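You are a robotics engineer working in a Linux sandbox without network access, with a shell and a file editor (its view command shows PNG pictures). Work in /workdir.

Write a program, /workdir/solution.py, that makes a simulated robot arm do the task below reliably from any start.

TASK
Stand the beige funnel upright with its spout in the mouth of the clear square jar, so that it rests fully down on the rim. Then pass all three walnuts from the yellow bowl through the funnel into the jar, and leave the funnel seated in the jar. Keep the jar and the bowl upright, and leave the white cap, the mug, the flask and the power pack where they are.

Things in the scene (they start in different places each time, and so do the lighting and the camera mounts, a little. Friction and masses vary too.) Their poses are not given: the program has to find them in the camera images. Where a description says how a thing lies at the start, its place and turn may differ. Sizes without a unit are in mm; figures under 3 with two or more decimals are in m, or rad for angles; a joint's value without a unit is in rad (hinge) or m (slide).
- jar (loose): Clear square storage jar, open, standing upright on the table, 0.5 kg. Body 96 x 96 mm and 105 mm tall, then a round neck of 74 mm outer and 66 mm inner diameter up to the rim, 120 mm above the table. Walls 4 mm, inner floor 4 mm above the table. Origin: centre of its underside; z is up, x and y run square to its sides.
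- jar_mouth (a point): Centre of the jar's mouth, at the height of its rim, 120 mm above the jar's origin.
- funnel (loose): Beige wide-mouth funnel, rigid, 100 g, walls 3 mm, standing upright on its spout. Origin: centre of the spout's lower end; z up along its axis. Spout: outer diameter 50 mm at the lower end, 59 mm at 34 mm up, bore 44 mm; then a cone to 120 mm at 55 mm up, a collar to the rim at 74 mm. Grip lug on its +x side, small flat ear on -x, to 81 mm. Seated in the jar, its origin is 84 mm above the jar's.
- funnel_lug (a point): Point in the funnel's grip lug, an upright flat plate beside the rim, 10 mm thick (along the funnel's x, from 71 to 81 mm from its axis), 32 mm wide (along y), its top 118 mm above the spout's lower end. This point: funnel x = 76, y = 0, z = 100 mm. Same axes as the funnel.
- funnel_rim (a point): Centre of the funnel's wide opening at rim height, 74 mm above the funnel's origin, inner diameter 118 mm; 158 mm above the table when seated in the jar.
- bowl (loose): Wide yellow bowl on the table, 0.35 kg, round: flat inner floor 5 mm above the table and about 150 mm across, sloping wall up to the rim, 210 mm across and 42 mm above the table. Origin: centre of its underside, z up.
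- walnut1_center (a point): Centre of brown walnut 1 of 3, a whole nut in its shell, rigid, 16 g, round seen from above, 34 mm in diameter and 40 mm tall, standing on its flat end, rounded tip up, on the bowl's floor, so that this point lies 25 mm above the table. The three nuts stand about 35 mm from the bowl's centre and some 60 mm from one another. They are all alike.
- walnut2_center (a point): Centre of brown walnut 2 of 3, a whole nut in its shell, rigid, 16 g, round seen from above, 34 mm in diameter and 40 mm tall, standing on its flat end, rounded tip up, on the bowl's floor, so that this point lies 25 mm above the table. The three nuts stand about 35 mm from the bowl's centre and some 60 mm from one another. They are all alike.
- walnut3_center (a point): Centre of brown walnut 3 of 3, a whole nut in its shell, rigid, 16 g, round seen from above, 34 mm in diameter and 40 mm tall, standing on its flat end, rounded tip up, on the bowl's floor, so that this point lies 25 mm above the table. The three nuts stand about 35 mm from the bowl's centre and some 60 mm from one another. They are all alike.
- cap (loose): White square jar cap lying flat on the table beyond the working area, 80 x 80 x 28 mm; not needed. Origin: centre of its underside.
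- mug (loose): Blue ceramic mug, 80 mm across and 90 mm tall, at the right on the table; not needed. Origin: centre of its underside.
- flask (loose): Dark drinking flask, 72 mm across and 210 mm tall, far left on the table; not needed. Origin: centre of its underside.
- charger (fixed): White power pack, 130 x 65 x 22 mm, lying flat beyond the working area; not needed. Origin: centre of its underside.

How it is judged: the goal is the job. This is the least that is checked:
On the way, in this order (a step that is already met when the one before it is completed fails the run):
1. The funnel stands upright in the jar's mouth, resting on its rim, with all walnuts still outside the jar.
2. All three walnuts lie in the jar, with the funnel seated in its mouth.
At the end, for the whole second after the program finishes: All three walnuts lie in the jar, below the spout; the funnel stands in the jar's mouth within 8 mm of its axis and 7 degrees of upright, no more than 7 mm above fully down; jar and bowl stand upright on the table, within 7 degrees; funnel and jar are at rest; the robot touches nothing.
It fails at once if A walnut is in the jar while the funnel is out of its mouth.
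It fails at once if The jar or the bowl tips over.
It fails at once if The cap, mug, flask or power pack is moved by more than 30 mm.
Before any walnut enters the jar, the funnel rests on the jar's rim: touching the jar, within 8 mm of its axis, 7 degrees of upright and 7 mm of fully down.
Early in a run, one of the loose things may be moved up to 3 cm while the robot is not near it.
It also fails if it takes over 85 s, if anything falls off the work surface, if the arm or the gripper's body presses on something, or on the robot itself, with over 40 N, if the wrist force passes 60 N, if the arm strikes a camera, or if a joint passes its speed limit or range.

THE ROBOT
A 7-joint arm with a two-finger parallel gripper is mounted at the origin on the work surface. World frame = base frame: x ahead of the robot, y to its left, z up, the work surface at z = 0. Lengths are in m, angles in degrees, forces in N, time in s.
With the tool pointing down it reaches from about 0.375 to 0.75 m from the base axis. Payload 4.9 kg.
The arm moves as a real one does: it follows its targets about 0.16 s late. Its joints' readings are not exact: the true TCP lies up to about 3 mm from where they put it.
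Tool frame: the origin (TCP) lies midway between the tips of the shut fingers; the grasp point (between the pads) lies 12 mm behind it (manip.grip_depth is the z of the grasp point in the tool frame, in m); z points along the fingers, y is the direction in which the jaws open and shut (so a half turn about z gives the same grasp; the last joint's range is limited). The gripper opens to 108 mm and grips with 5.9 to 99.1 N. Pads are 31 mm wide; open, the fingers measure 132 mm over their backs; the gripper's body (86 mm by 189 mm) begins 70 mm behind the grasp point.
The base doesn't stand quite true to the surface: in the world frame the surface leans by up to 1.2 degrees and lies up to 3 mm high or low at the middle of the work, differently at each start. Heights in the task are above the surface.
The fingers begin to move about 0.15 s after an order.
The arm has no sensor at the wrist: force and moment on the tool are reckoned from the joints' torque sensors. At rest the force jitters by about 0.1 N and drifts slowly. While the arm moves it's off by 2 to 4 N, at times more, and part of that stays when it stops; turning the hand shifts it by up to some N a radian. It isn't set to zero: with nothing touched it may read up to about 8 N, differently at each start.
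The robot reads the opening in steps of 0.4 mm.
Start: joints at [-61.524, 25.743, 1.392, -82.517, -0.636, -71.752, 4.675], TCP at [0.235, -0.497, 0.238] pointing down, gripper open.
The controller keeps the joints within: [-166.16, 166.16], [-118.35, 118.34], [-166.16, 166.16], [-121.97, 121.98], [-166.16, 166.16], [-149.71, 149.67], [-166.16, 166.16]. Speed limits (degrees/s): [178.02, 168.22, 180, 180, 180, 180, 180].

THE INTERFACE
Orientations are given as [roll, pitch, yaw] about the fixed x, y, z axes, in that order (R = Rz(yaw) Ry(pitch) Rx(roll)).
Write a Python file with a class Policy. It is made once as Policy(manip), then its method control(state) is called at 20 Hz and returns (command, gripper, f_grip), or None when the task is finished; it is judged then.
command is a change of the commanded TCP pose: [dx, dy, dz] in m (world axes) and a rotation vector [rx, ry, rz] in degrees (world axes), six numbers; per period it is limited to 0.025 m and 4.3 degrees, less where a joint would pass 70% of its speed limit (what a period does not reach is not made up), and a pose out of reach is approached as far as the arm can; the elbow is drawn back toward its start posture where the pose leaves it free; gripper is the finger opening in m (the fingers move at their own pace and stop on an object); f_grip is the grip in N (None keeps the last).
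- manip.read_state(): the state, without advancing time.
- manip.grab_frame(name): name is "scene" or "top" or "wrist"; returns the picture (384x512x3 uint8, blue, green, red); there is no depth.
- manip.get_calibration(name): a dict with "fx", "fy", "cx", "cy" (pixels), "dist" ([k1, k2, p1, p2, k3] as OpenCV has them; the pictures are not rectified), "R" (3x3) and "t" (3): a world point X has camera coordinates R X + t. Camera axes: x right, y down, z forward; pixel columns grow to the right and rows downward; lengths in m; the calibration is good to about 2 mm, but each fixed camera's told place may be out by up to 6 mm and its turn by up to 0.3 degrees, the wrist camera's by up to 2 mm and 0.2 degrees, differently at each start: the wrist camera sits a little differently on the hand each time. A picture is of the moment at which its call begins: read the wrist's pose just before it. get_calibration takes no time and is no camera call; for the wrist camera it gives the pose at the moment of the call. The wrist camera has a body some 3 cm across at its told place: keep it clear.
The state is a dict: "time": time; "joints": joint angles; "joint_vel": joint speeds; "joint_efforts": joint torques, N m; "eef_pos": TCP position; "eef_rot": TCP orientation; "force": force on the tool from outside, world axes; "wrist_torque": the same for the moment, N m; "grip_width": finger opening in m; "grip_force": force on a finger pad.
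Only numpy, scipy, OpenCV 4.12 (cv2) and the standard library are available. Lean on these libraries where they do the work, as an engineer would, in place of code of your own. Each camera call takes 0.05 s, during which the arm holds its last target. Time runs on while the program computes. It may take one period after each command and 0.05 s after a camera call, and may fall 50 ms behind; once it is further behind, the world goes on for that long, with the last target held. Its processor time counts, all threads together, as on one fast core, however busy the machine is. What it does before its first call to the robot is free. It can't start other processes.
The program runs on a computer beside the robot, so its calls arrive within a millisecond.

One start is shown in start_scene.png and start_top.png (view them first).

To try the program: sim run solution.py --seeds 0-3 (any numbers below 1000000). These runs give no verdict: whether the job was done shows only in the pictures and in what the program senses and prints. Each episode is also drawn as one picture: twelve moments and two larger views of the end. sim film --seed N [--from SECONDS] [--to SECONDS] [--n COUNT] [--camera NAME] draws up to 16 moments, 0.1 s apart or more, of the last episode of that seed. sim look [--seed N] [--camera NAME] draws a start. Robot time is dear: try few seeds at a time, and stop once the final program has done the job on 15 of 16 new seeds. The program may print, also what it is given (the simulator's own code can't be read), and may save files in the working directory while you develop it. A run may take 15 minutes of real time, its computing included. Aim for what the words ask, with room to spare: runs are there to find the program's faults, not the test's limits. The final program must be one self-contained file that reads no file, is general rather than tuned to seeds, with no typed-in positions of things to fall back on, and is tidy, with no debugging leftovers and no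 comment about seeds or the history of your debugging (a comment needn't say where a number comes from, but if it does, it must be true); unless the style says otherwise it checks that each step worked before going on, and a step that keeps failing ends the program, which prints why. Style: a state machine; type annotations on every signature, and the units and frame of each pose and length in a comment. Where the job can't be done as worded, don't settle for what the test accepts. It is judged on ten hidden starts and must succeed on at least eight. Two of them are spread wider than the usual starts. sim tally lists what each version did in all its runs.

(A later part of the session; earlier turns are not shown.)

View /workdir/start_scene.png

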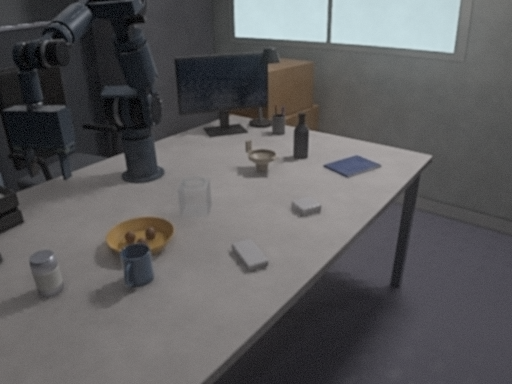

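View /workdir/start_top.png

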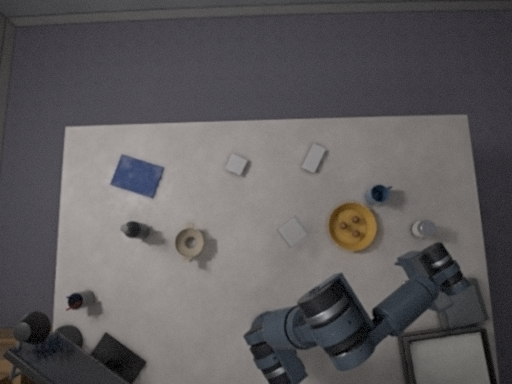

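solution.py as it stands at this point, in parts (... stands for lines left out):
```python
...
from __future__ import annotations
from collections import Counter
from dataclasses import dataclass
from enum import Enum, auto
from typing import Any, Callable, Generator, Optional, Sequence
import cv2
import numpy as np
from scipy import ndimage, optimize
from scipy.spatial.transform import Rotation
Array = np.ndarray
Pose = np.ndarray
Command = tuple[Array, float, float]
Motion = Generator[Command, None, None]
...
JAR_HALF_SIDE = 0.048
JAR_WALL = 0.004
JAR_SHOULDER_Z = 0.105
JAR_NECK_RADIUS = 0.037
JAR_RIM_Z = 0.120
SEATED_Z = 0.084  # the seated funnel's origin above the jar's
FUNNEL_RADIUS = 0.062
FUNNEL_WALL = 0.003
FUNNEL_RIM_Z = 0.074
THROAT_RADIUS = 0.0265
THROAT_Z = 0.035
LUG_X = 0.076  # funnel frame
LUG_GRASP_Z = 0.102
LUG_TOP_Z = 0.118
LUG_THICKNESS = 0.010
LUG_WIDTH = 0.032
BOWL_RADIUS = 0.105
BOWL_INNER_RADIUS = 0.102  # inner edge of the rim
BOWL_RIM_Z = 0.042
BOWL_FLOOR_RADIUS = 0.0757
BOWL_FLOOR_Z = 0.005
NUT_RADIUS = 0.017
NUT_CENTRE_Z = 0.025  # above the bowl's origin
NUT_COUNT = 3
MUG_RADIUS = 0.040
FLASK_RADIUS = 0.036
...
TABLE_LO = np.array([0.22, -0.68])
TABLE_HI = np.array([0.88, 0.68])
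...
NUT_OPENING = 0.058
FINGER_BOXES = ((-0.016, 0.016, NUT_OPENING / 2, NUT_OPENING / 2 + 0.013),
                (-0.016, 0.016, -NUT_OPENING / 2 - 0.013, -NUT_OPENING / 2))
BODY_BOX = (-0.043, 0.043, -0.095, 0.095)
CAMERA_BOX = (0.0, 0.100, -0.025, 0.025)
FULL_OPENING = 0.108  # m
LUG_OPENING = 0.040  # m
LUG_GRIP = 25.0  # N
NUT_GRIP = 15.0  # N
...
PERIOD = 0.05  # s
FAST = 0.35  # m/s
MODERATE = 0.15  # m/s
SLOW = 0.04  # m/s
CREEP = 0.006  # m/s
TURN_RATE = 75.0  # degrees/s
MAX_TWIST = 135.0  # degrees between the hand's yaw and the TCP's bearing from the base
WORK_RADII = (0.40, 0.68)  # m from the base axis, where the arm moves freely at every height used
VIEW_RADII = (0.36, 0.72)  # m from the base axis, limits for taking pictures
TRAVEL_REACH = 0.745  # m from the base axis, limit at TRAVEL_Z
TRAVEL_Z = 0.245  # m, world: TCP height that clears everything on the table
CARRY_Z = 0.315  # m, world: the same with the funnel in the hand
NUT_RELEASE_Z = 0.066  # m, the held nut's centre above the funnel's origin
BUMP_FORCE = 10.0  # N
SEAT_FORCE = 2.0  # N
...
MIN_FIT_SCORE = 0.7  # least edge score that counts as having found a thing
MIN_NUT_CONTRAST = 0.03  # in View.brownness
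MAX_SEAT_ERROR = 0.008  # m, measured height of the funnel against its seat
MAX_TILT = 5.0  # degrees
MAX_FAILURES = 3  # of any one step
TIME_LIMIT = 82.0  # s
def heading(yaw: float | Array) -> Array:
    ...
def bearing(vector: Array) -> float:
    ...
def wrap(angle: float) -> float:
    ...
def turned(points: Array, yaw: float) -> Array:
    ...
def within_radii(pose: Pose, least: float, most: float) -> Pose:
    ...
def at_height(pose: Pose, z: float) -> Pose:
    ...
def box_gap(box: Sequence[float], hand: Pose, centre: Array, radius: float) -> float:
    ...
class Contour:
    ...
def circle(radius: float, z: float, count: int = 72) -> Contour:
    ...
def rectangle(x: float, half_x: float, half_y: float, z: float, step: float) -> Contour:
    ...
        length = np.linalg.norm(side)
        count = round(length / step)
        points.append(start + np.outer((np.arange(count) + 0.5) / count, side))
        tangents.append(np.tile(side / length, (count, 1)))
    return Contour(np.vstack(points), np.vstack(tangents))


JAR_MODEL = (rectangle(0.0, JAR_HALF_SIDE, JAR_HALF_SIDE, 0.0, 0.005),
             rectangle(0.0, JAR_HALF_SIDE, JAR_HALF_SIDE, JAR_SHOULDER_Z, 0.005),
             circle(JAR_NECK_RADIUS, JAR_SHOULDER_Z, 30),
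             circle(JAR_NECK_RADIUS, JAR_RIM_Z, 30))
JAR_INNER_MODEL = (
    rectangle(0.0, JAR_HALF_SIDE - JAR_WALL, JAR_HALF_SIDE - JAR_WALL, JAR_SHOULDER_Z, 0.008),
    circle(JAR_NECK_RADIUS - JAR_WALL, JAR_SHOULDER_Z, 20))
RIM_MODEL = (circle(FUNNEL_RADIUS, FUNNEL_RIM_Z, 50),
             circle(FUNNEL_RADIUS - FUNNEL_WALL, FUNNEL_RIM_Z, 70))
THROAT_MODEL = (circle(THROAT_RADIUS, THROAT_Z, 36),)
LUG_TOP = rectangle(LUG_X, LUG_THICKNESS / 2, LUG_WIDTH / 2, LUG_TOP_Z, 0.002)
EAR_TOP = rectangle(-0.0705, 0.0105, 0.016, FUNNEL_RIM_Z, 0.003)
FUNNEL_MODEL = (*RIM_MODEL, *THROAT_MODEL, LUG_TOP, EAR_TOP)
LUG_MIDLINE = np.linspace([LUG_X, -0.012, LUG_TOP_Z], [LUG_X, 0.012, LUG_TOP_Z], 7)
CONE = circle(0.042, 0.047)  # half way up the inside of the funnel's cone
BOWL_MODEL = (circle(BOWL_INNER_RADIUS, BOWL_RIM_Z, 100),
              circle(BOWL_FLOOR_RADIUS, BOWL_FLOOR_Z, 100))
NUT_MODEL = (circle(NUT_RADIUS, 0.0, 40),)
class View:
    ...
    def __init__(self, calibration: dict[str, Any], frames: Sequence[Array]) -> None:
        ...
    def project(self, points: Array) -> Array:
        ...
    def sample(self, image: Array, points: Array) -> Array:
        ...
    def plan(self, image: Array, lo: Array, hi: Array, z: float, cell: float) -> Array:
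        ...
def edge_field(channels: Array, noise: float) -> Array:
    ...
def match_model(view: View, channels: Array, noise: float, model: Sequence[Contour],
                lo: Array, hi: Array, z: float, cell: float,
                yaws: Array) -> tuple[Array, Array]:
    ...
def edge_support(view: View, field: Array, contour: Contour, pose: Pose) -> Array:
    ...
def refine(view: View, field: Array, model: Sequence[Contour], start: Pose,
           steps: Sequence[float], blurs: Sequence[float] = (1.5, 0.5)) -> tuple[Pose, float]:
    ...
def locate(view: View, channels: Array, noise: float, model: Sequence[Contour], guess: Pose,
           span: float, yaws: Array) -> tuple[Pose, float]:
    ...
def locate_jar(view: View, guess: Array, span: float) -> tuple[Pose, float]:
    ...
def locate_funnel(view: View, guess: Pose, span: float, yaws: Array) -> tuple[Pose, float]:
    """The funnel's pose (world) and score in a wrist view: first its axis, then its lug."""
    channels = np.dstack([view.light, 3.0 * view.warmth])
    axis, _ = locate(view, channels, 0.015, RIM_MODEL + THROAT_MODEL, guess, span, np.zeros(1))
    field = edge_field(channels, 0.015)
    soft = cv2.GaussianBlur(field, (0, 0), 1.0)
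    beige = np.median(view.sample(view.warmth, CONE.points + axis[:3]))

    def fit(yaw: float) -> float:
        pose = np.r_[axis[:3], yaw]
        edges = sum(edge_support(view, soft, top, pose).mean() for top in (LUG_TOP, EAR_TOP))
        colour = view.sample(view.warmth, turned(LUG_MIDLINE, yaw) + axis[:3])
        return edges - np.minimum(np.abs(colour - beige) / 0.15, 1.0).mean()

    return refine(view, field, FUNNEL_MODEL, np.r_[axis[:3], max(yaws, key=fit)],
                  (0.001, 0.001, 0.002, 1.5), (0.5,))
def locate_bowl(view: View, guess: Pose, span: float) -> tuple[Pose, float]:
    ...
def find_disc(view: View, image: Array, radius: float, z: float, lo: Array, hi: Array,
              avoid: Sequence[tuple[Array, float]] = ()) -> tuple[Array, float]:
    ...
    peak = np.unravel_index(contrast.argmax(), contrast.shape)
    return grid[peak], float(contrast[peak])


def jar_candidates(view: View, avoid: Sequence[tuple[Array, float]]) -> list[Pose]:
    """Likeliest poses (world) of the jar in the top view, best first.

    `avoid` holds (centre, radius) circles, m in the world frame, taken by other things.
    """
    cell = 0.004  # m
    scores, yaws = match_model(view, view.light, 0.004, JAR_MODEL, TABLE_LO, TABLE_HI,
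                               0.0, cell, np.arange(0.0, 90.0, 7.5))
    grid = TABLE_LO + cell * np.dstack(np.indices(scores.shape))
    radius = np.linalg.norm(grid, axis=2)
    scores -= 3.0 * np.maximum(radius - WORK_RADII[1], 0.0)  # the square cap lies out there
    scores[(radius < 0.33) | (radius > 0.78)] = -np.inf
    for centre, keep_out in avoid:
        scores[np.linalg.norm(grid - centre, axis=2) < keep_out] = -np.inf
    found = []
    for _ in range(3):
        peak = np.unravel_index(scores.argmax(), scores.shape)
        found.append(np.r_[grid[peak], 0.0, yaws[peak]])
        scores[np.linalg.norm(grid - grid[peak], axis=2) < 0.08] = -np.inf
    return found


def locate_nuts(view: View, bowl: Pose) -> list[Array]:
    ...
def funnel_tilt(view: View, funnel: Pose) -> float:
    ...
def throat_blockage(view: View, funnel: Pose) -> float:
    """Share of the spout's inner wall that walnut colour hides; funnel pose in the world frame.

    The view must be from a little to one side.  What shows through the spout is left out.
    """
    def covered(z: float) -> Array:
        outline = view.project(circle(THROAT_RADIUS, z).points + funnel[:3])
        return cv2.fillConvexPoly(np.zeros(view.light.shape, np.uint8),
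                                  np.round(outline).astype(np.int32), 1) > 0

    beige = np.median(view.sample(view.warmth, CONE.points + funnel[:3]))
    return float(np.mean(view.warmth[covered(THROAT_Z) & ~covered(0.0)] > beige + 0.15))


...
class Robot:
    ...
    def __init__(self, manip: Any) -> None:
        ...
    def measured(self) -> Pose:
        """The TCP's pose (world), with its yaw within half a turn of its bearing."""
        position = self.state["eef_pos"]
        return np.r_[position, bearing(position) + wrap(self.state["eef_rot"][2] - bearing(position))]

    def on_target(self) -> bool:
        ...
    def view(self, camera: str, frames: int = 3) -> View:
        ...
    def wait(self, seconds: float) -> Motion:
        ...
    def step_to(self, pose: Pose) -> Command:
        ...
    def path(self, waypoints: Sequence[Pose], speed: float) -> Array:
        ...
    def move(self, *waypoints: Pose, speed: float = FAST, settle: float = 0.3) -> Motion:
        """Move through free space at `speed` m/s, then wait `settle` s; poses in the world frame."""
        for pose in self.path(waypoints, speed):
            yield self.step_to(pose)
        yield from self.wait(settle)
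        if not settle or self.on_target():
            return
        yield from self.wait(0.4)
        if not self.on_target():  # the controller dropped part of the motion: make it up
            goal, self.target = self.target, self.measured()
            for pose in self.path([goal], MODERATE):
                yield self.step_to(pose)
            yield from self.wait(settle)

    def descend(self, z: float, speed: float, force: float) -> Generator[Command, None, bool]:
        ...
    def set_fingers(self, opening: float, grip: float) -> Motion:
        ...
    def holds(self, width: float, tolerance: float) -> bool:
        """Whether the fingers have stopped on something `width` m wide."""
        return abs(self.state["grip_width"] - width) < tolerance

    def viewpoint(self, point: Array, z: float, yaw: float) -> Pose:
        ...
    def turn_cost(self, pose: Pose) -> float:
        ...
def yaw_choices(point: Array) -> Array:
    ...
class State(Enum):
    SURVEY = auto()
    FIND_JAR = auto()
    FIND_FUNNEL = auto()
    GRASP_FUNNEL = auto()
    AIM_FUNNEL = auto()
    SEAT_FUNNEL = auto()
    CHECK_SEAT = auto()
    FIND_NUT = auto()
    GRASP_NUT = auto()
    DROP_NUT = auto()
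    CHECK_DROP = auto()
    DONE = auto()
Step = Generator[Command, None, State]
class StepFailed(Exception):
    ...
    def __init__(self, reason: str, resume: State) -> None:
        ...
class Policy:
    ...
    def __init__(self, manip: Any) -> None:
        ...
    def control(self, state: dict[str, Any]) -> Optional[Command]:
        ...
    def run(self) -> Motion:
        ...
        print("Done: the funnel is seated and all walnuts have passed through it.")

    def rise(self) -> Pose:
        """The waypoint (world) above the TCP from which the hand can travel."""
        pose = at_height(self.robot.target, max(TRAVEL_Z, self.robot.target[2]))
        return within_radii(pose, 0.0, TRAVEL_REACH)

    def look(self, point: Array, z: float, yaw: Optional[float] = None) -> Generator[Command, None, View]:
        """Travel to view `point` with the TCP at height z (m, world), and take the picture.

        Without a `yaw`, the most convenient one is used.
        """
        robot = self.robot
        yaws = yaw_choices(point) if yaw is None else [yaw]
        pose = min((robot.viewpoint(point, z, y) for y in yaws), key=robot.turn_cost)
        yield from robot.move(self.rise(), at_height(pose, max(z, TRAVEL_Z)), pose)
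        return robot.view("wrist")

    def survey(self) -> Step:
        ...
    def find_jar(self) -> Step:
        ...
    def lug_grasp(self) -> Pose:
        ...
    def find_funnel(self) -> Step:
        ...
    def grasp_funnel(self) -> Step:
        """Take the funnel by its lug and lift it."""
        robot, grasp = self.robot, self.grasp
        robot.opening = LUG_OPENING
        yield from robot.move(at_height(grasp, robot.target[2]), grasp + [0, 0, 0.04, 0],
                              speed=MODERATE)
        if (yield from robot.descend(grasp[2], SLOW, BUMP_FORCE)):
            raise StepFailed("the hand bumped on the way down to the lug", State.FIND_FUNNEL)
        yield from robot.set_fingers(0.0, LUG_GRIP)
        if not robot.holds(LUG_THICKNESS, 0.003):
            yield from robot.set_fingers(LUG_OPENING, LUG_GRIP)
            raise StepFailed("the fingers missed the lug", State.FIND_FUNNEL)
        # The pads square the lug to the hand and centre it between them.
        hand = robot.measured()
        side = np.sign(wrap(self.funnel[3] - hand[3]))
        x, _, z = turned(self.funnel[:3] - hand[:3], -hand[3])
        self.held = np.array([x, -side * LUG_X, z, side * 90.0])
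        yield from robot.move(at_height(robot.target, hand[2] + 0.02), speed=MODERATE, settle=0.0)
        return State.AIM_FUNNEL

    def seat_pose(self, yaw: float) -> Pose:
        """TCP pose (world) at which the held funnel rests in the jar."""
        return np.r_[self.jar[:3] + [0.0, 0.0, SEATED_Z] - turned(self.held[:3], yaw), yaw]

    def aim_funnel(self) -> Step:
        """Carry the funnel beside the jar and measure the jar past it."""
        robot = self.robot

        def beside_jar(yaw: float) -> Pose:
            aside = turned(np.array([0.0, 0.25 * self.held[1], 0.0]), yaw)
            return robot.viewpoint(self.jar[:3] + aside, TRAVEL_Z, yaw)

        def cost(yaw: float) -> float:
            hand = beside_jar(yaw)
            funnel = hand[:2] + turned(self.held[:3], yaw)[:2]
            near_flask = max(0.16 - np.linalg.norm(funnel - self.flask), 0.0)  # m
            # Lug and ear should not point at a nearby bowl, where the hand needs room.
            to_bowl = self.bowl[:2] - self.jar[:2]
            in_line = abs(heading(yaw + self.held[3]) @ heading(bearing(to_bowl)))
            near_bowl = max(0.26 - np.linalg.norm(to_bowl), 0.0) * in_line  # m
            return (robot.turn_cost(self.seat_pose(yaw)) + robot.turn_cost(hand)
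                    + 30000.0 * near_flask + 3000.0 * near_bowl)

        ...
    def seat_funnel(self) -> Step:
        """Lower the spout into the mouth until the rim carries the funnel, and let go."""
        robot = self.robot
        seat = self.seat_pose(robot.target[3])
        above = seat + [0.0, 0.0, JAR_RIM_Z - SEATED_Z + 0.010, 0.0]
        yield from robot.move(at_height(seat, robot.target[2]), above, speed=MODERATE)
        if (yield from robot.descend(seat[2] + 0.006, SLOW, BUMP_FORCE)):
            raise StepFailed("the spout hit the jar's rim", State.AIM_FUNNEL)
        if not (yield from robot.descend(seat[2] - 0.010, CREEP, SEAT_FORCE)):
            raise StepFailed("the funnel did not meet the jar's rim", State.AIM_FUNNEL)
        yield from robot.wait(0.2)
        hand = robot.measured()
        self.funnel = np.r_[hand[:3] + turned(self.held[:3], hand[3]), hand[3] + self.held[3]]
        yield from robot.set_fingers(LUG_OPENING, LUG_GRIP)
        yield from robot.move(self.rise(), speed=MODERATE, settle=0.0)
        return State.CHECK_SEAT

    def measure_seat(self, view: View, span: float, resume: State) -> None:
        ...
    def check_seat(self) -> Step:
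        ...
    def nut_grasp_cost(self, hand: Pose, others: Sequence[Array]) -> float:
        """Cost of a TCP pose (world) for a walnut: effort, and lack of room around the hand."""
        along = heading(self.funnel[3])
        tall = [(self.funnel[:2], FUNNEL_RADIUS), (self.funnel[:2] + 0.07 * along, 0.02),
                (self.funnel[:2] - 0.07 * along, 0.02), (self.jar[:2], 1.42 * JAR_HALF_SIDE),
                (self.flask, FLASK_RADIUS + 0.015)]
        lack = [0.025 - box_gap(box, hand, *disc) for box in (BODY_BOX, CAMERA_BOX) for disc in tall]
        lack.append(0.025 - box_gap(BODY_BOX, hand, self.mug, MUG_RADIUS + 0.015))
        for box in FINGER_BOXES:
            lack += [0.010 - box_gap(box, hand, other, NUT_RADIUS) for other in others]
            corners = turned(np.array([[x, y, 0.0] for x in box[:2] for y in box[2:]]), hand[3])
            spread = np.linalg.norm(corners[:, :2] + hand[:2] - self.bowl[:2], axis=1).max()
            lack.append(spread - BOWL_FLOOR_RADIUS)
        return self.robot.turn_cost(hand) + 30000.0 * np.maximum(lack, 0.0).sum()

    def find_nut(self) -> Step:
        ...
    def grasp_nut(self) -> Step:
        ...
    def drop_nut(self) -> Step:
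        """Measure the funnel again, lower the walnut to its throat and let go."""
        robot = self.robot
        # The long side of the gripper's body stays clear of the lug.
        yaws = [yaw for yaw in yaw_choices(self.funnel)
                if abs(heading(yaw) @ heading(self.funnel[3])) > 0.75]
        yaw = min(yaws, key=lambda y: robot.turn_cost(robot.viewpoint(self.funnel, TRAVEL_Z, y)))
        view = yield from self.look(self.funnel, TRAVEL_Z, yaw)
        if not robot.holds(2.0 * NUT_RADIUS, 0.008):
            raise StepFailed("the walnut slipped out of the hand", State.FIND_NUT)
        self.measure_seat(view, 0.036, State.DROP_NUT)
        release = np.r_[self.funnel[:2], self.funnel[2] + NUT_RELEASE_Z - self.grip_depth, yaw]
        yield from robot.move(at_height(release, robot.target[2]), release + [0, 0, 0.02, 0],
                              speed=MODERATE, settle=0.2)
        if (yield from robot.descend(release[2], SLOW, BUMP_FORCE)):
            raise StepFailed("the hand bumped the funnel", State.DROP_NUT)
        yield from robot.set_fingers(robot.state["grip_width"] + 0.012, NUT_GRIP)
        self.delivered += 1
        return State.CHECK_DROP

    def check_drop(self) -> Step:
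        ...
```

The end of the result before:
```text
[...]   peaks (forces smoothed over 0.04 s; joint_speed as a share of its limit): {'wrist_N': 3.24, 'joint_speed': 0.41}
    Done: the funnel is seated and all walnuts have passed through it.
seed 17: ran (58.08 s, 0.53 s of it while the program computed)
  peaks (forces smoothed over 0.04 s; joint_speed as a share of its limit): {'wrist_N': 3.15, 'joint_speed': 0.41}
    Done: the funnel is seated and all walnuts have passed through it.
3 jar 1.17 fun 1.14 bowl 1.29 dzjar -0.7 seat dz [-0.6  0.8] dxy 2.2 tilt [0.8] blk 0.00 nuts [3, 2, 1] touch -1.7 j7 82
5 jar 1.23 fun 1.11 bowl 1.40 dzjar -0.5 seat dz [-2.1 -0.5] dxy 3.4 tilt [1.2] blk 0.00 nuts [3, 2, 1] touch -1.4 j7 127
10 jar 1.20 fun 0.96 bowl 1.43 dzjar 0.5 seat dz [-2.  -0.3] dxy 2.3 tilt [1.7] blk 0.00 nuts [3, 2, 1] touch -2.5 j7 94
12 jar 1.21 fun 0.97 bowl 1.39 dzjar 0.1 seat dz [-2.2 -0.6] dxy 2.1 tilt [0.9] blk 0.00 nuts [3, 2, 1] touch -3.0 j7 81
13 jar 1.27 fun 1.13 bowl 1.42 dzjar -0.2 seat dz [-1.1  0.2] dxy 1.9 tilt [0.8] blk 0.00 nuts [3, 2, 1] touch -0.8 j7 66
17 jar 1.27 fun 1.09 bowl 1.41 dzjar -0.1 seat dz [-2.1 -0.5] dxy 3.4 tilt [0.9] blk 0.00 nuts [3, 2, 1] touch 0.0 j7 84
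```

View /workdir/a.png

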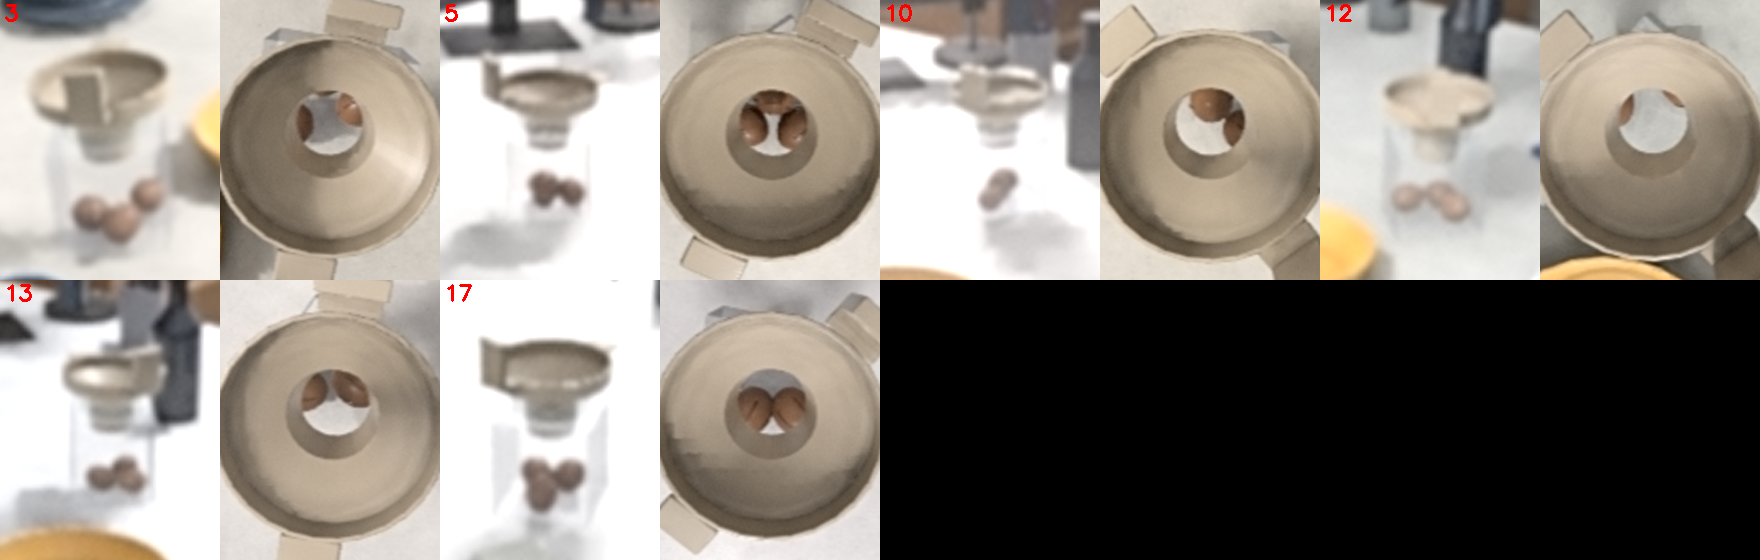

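```bash
cd /workdir; python3 - <<'E'
s=open('solution.py').read()
def rep(a,b):
    global s
    assert a in s,a
    s=s.replace(a,b)
rep('''        return np.r_[position, bearing(position) + wrap(self.state["eef_rot"][2] - bearing(position))]''','''        twist = wrap(self.state["eef_rot"][2] - bearing(position))
        return np.r_[position, bearing(position) + twist]''')
rep("Move through free space at `speed` m/s, then wait `settle` s; poses in the world frame.","Move through free space (world poses) at `speed` m/s, then wait `settle` s.")
rep('''    def look(self, point: Array, z: float, yaw: Optional[float] = None) -> Generator[Command, None, View]:''','''    def look(self, point: Array, z: float,
             yaw: Optional[float] = None) -> Generator[Command, None, View]:''')
rep('''        lack = [0.025 - box_gap(box, hand, *disc) for box in (BODY_BOX, CAMERA_BOX) for disc in tall]''','''        # Each entry is the wanted gap less the actual one, m.
        lack = [0.025 - box_gap(box, hand, *disc)
                for box in (BODY_BOX, CAMERA_BOX) for disc in tall]''')
rep('''        tall = [(self.funnel''','''        # Discs (centre, radius), m in the world frame: rim, lug, ear, jar, flask.
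        tall = [(self.funnel''')
rep('''        above = seat + [0.0, 0.0, JAR_RIM_Z - SEATED_Z + 0.010, 0.0]''','''        above = seat + [0.0, 0.0, JAR_RIM_Z - SEATED_Z + 0.010, 0.0]  # spout 0.01 m over the rim''')
rep('''        def beside_jar(yaw: float) -> Pose:
''','''        def beside_jar(yaw: float) -> Pose:
            """TCP pose (world) from which the held funnel does not hide the jar."""
''')
rep('''        def cost(yaw: float) -> float:
''','''        def cost(yaw: float) -> float:
            """Cost of viewing and seating at this yaw of the hand (degrees, world)."""
''')
rep('''    def fit(yaw: float) -> float:
''','''    def fit(yaw: float) -> float:
        """Evidence for the lug at this yaw (degrees, world): edges, and the funnel's colour."""
''')
rep('''    def covered(z: float) -> Array:
''','''    def covered(z: float) -> Array:
        """Pixels inside the spout's outline at height z (m, funnel frame)."""
''')
rep('''        x, _, z = turned(self.funnel[:3] - hand[:3], -hand[3])''','''        x, _, z = turned(self.funnel[:3] - hand[:3], -hand[3])  # m from the TCP, hand yaw zero''')
rep('''        release = np.r_[''','''        # TCP pose, world.
        release = np.r_[''')
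rep('''    """Whether the fingers have stopped on something `width` m wide."""''','''    """Whether the fingers have stopped on something `width` +- `tolerance` m wide."""''')
rep("JAR_MODEL = (rect","# Edges that the cameras see of each thing; m, object frame.\nJAR_MODEL = (rect")
rep("THROAT_RADIUS = 0.0265","THROAT_RADIUS = 0.0265  # inside, where the cone meets the spout")
rep("`avoid` holds (centre, radius) circles, m in the world frame, taken by other things.","Only places 0.33 to 0.78 m from the base axis count.  `avoid` holds (centre, radius)\n    circles, m in the world frame, taken by other things.")
rep("    for _ in range(3):\n        peak","    for _ in range(MAX_FAILURES):\n        peak")
open('solution.py','w').write(s)
E
awk 'length>100{print FNR}' solution.py; sed -n '1,/^class View/p' solution.py; for c in $(grep -oE '^[A-Z_]+ =' solution.py | tr -d ' ='); do [ $(grep -cw $c solution.py) -lt 2 ] && echo unused $c; done
cat > inj_tail.py <<'E'

_jc=jar_candidates
def jar_candidates(v,a):
    c=_jc(v,a); return [c[1],c[0],c[2]]
_ft=funnel_tilt; _n=[0,0]
def funnel_tilt(v,f):
    _n[0]+=1; return 9.0 if _n[0]==1 else _ft(v,f)
E
cat > inj2_tail.py <<'E'

_ln=locate_nuts; _n=[0]
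def locate_nuts(v,b):
    _n[0]+=1; r=_ln(v,b)
    return [x+[0,0,.04] for x in r] if _n[0]==1 else r
E
cat solution.py inj_tail.py dev_tail.py > inj.py;cat solution.py inj2_tail.py dev_tail.py > inj2.py; (sim run inj.py --seeds 7; sim run inj2.py --seeds 23) > r2.txt; grep -E "ran|peaks|fail|Stop|Done|rror" r2.txt; python3 ends.py r2.txt
```

View /workdir/a.png

```text
"""Seat a funnel in a jar, then pass three walnuts from a bowl through it.

Conventions: lengths are in m, angles in degrees, forces in N, time in s.
A Pose is [x, y, z, yaw] in the world frame and belongs to something upright:
an object's origin and the heading of its x axis, or the TCP of the hand
pointing straight down and the heading of the tool's x axis.

The top camera tells roughly where things are.  The wrist camera measures each
thing again just before the hand deals with it.
"""
from __future__ import annotations

from collections import Counter
from dataclasses import dataclass
from enum import Enum, auto
from typing import Any, Callable, Generator, Optional, Sequence

import cv2
import numpy as np
from scipy import ndimage, optimize
from scipy.spatial.transform import Rotation

Array = np.ndarray
Pose = np.ndarray
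Command = tuple[Array, float, float]
Motion = Generator[Command, None, None]

# Objects: m, heights above the object's own origin.
JAR_HALF_SIDE = 0.048
JAR_WALL = 0.004
JAR_SHOULDER_Z = 0.105
JAR_NECK_RADIUS = 0.037
JAR_RIM_Z = 0.120
SEATED_Z = 0.084  # the seated funnel's origin above the jar's
FUNNEL_RADIUS = 0.062
FUNNEL_WALL = 0.003
FUNNEL_RIM_Z = 0.074
THROAT_RADIUS = 0.0265  # inside, where the cone meets the spout
THROAT_Z = 0.035
LUG_X = 0.076  # funnel frame
LUG_GRASP_Z = 0.102
LUG_TOP_Z = 0.118
LUG_THICKNESS = 0.010
LUG_WIDTH = 0.032
BOWL_RADIUS = 0.105
BOWL_INNER_RADIUS = 0.102  # inner edge of the rim
BOWL_RIM_Z = 0.042
BOWL_FLOOR_RADIUS = 0.0757
BOWL_FLOOR_Z = 0.005
NUT_RADIUS = 0.017
NUT_CENTRE_Z = 0.025  # above the bowl's origin
NUT_COUNT = 3
MUG_RADIUS = 0.040
FLASK_RADIUS = 0.036

# Part of the table that the top camera searches: world [x, y] corners, m.
TABLE_LO = np.array([0.22, -0.68])
TABLE_HI = np.array([0.88, 0.68])

# Hand: rectangles (x from, x to, y from, y to) seen from above; m, about the TCP,
# x toward the wrist camera.
NUT_OPENING = 0.058
FINGER_BOXES = ((-0.016, 0.016, NUT_OPENING / 2, NUT_OPENING / 2 + 0.013),
                (-0.016, 0.016, -NUT_OPENING / 2 - 0.013, -NUT_OPENING / 2))
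BODY_BOX = (-0.043, 0.043, -0.095, 0.095)
CAMERA_BOX = (0.0, 0.100, -0.025, 0.025)
FULL_OPENING = 0.108  # m
LUG_OPENING = 0.040  # m
LUG_GRIP = 25.0  # N
NUT_GRIP = 15.0  # N

# Motion.
PERIOD = 0.05  # s
FAST = 0.35  # m/s
MODERATE = 0.15  # m/s
SLOW = 0.04  # m/s
CREEP = 0.006  # m/s
TURN_RATE = 75.0  # degrees/s
MAX_TWIST = 135.0  # degrees between the hand's yaw and the TCP's bearing from the base
WORK_RADII = (0.40, 0.68)  # m from the base axis, where the arm moves freely at every height used
VIEW_RADII = (0.36, 0.72)  # m from the base axis, limits for taking pictures
TRAVEL_REACH = 0.745  # m from the base axis, limit at TRAVEL_Z
TRAVEL_Z = 0.245  # m, world: TCP height that clears everything on the table
CARRY_Z = 0.315  # m, world: the same with the funnel in the hand
NUT_RELEASE_Z = 0.066  # m, the held nut's centre above the funnel's origin
BUMP_FORCE = 10.0  # N
SEAT_FORCE = 2.0  # N

# Checks.
MIN_FIT_SCORE = 0.7  # least edge score that counts as having found a thing
MIN_NUT_CONTRAST = 0.03  # in View.brownness
MAX_SEAT_ERROR = 0.008  # m, measured height of the funnel against its seat
MAX_TILT = 5.0  # degrees
MAX_FAILURES = 3  # of any one step
TIME_LIMIT = 82.0  # s


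# ---------------------------------------------------------------- geometry

def heading(yaw: float | Array) -> Array:
    """Horizontal unit vector(s) [x, y] at `yaw` degrees."""
    return np.stack([np.cos(np.radians(yaw)), np.sin(np.radians(yaw))], axis=-1)


def bearing(vector: Array) -> float:
    """Direction of a vector's [x, y] part, degrees."""
    return float(np.degrees(np.arctan2(vector[1], vector[0])))


def wrap(angle: float) -> float:
    """The same angle within +-180 degrees."""
    return (angle + 180.0) % 360.0 - 180.0


def turned(points: Array, yaw: float) -> Array:
    """Point(s) [x, y, z] turned by `yaw` degrees about z."""
    c, s = heading(yaw)
    return points @ np.array([[c, s, 0.0], [-s, c, 0.0], [0.0, 0.0, 1.0]])


def within_radii(pose: Pose, least: float, most: float) -> Pose:
    """`pose` (world), shifted along its bearing to `least`..`most` m from the base axis."""
    radius = np.linalg.norm(pose[:2])
    return np.r_[pose[:2] * np.clip(radius, least, most) / radius, pose[2:]]


def at_height(pose: Pose, z: float) -> Pose:
    """`pose` moved straight up or down to height z; m, world frame."""
    return np.r_[pose[:2], z, pose[3]]


def box_gap(box: Sequence[float], hand: Pose, centre: Array, radius: float) -> float:
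    """Gap (m) from a rectangle of the hand at `hand` to a disc at `centre`, world frame."""
    x, y, _ = turned(np.r_[centre[:2] - hand[:2], 0.0], -hand[3])
    return float(np.hypot(max(box[0] - x, 0.0, x - box[1]),
                          max(box[2] - y, 0.0, y - box[3]))) - radius


@dataclass(frozen=True)
class Contour:
    """A level edge of an object: (n, 3) points in m and unit tangents, object frame."""
    points: Array
    tangents: Array


def circle(radius: float, z: float, count: int = 72) -> Contour:
    """Circle about the object's axis; m, object frame."""
    angles = np.arange(count) * 360.0 / count
    return Contour(np.c_[radius * heading(angles), np.full(count, z)],
                   np.c_[heading(angles + 90.0), np.zeros(count)])


def rectangle(x: float, half_x: float, half_y: float, z: float, step: float) -> Contour:
    """Rectangle centred on (x, 0, z) with a point every `step`; m, object frame."""
    corners = np.array([[x + i * half_x, j * half_y, z]
                        for i, j in ((1, 1), (-1, 1), (-1, -1), (1, -1))])
    points, tangents = [], []
    for start, side in zip(corners, np.roll(corners, -1, axis=0) - corners):
        length = np.linalg.norm(side)
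        count = round(length / step)
        points.append(start + np.outer((np.arange(count) + 0.5) / count, side))
        tangents.append(np.tile(side / length, (count, 1)))
    return Contour(np.vstack(points), np.vstack(tangents))


# Edges that the cameras see of each thing; m, object frame.
JAR_MODEL = (rectangle(0.0, JAR_HALF_SIDE, JAR_HALF_SIDE, 0.0, 0.005),
             rectangle(0.0, JAR_HALF_SIDE, JAR_HALF_SIDE, JAR_SHOULDER_Z, 0.005),
             circle(JAR_NECK_RADIUS, JAR_SHOULDER_Z, 30),
             circle(JAR_NECK_RADIUS, JAR_RIM_Z, 30))
JAR_INNER_MODEL = (
    rectangle(0.0, JAR_HALF_SIDE - JAR_WALL, JAR_HALF_SIDE - JAR_WALL, JAR_SHOULDER_Z, 0.008),
    circle(JAR_NECK_RADIUS - JAR_WALL, JAR_SHOULDER_Z, 20))
RIM_MODEL = (circle(FUNNEL_RADIUS, FUNNEL_RIM_Z, 50),
             circle(FUNNEL_RADIUS - FUNNEL_WALL, FUNNEL_RIM_Z, 70))
THROAT_MODEL = (circle(THROAT_RADIUS, THROAT_Z, 36),)
LUG_TOP = rectangle(LUG_X, LUG_THICKNESS / 2, LUG_WIDTH / 2, LUG_TOP_Z, 0.002)
EAR_TOP = rectangle(-0.0705, 0.0105, 0.016, FUNNEL_RIM_Z, 0.003)
FUNNEL_MODEL = (*RIM_MODEL, *THROAT_MODEL, LUG_TOP, EAR_TOP)
LUG_MIDLINE = np.linspace([LUG_X, -0.012, LUG_TOP_Z], [LUG_X, 0.012, LUG_TOP_Z], 7)
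CONE = circle(0.042, 0.047)  # half way up the inside of the funnel's cone
BOWL_MODEL = (circle(BOWL_INNER_RADIUS, BOWL_RIM_Z, 100),
              circle(BOWL_FLOOR_RADIUS, BOWL_FLOOR_Z, 100))
NUT_MODEL = (circle(NUT_RADIUS, 0.0, 40),)


# ------------------------------------------------------------------ vision

class View:
seed 7: stopped at 24.62 s: the program stopped with an error, or used up its computing time (24.62 s, 0.52 s of it while the program computed)
  peaks (forces smoothed over 0.04 s; joint_speed as a share of its limit): {'wrist_N': 2.74, 'joint_speed': 0.39}
    TypeError: can only concatenate str (not "int") to str
    FIND_JAR failed: no jar here (score 0.33)
seed 23: stopped at 21.54 s: the program stopped with an error, or used up its computing time (21.54 s, 0.39 s of it while the program computed)
  peaks (forces smoothed over 0.04 s; joint_speed as a share of its limit): {'wrist_N': 2.91, 'joint_speed': 0.39}
    TypeError: can only concatenate str (not "int") to str
Traceback (most recent call last):
  File "/workdir/ends.py", line 10, in <module>
    L=pickle.load(open(f'd/run_{m[1]}.pkl','rb')); o=L['obj']
                  ~~~~^^^^^^^^^^^^^^^^^^^^^^^^^^
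FileNotFoundError: [Errno 2] No such file or directory: 'd/run_30774.pkl'
```

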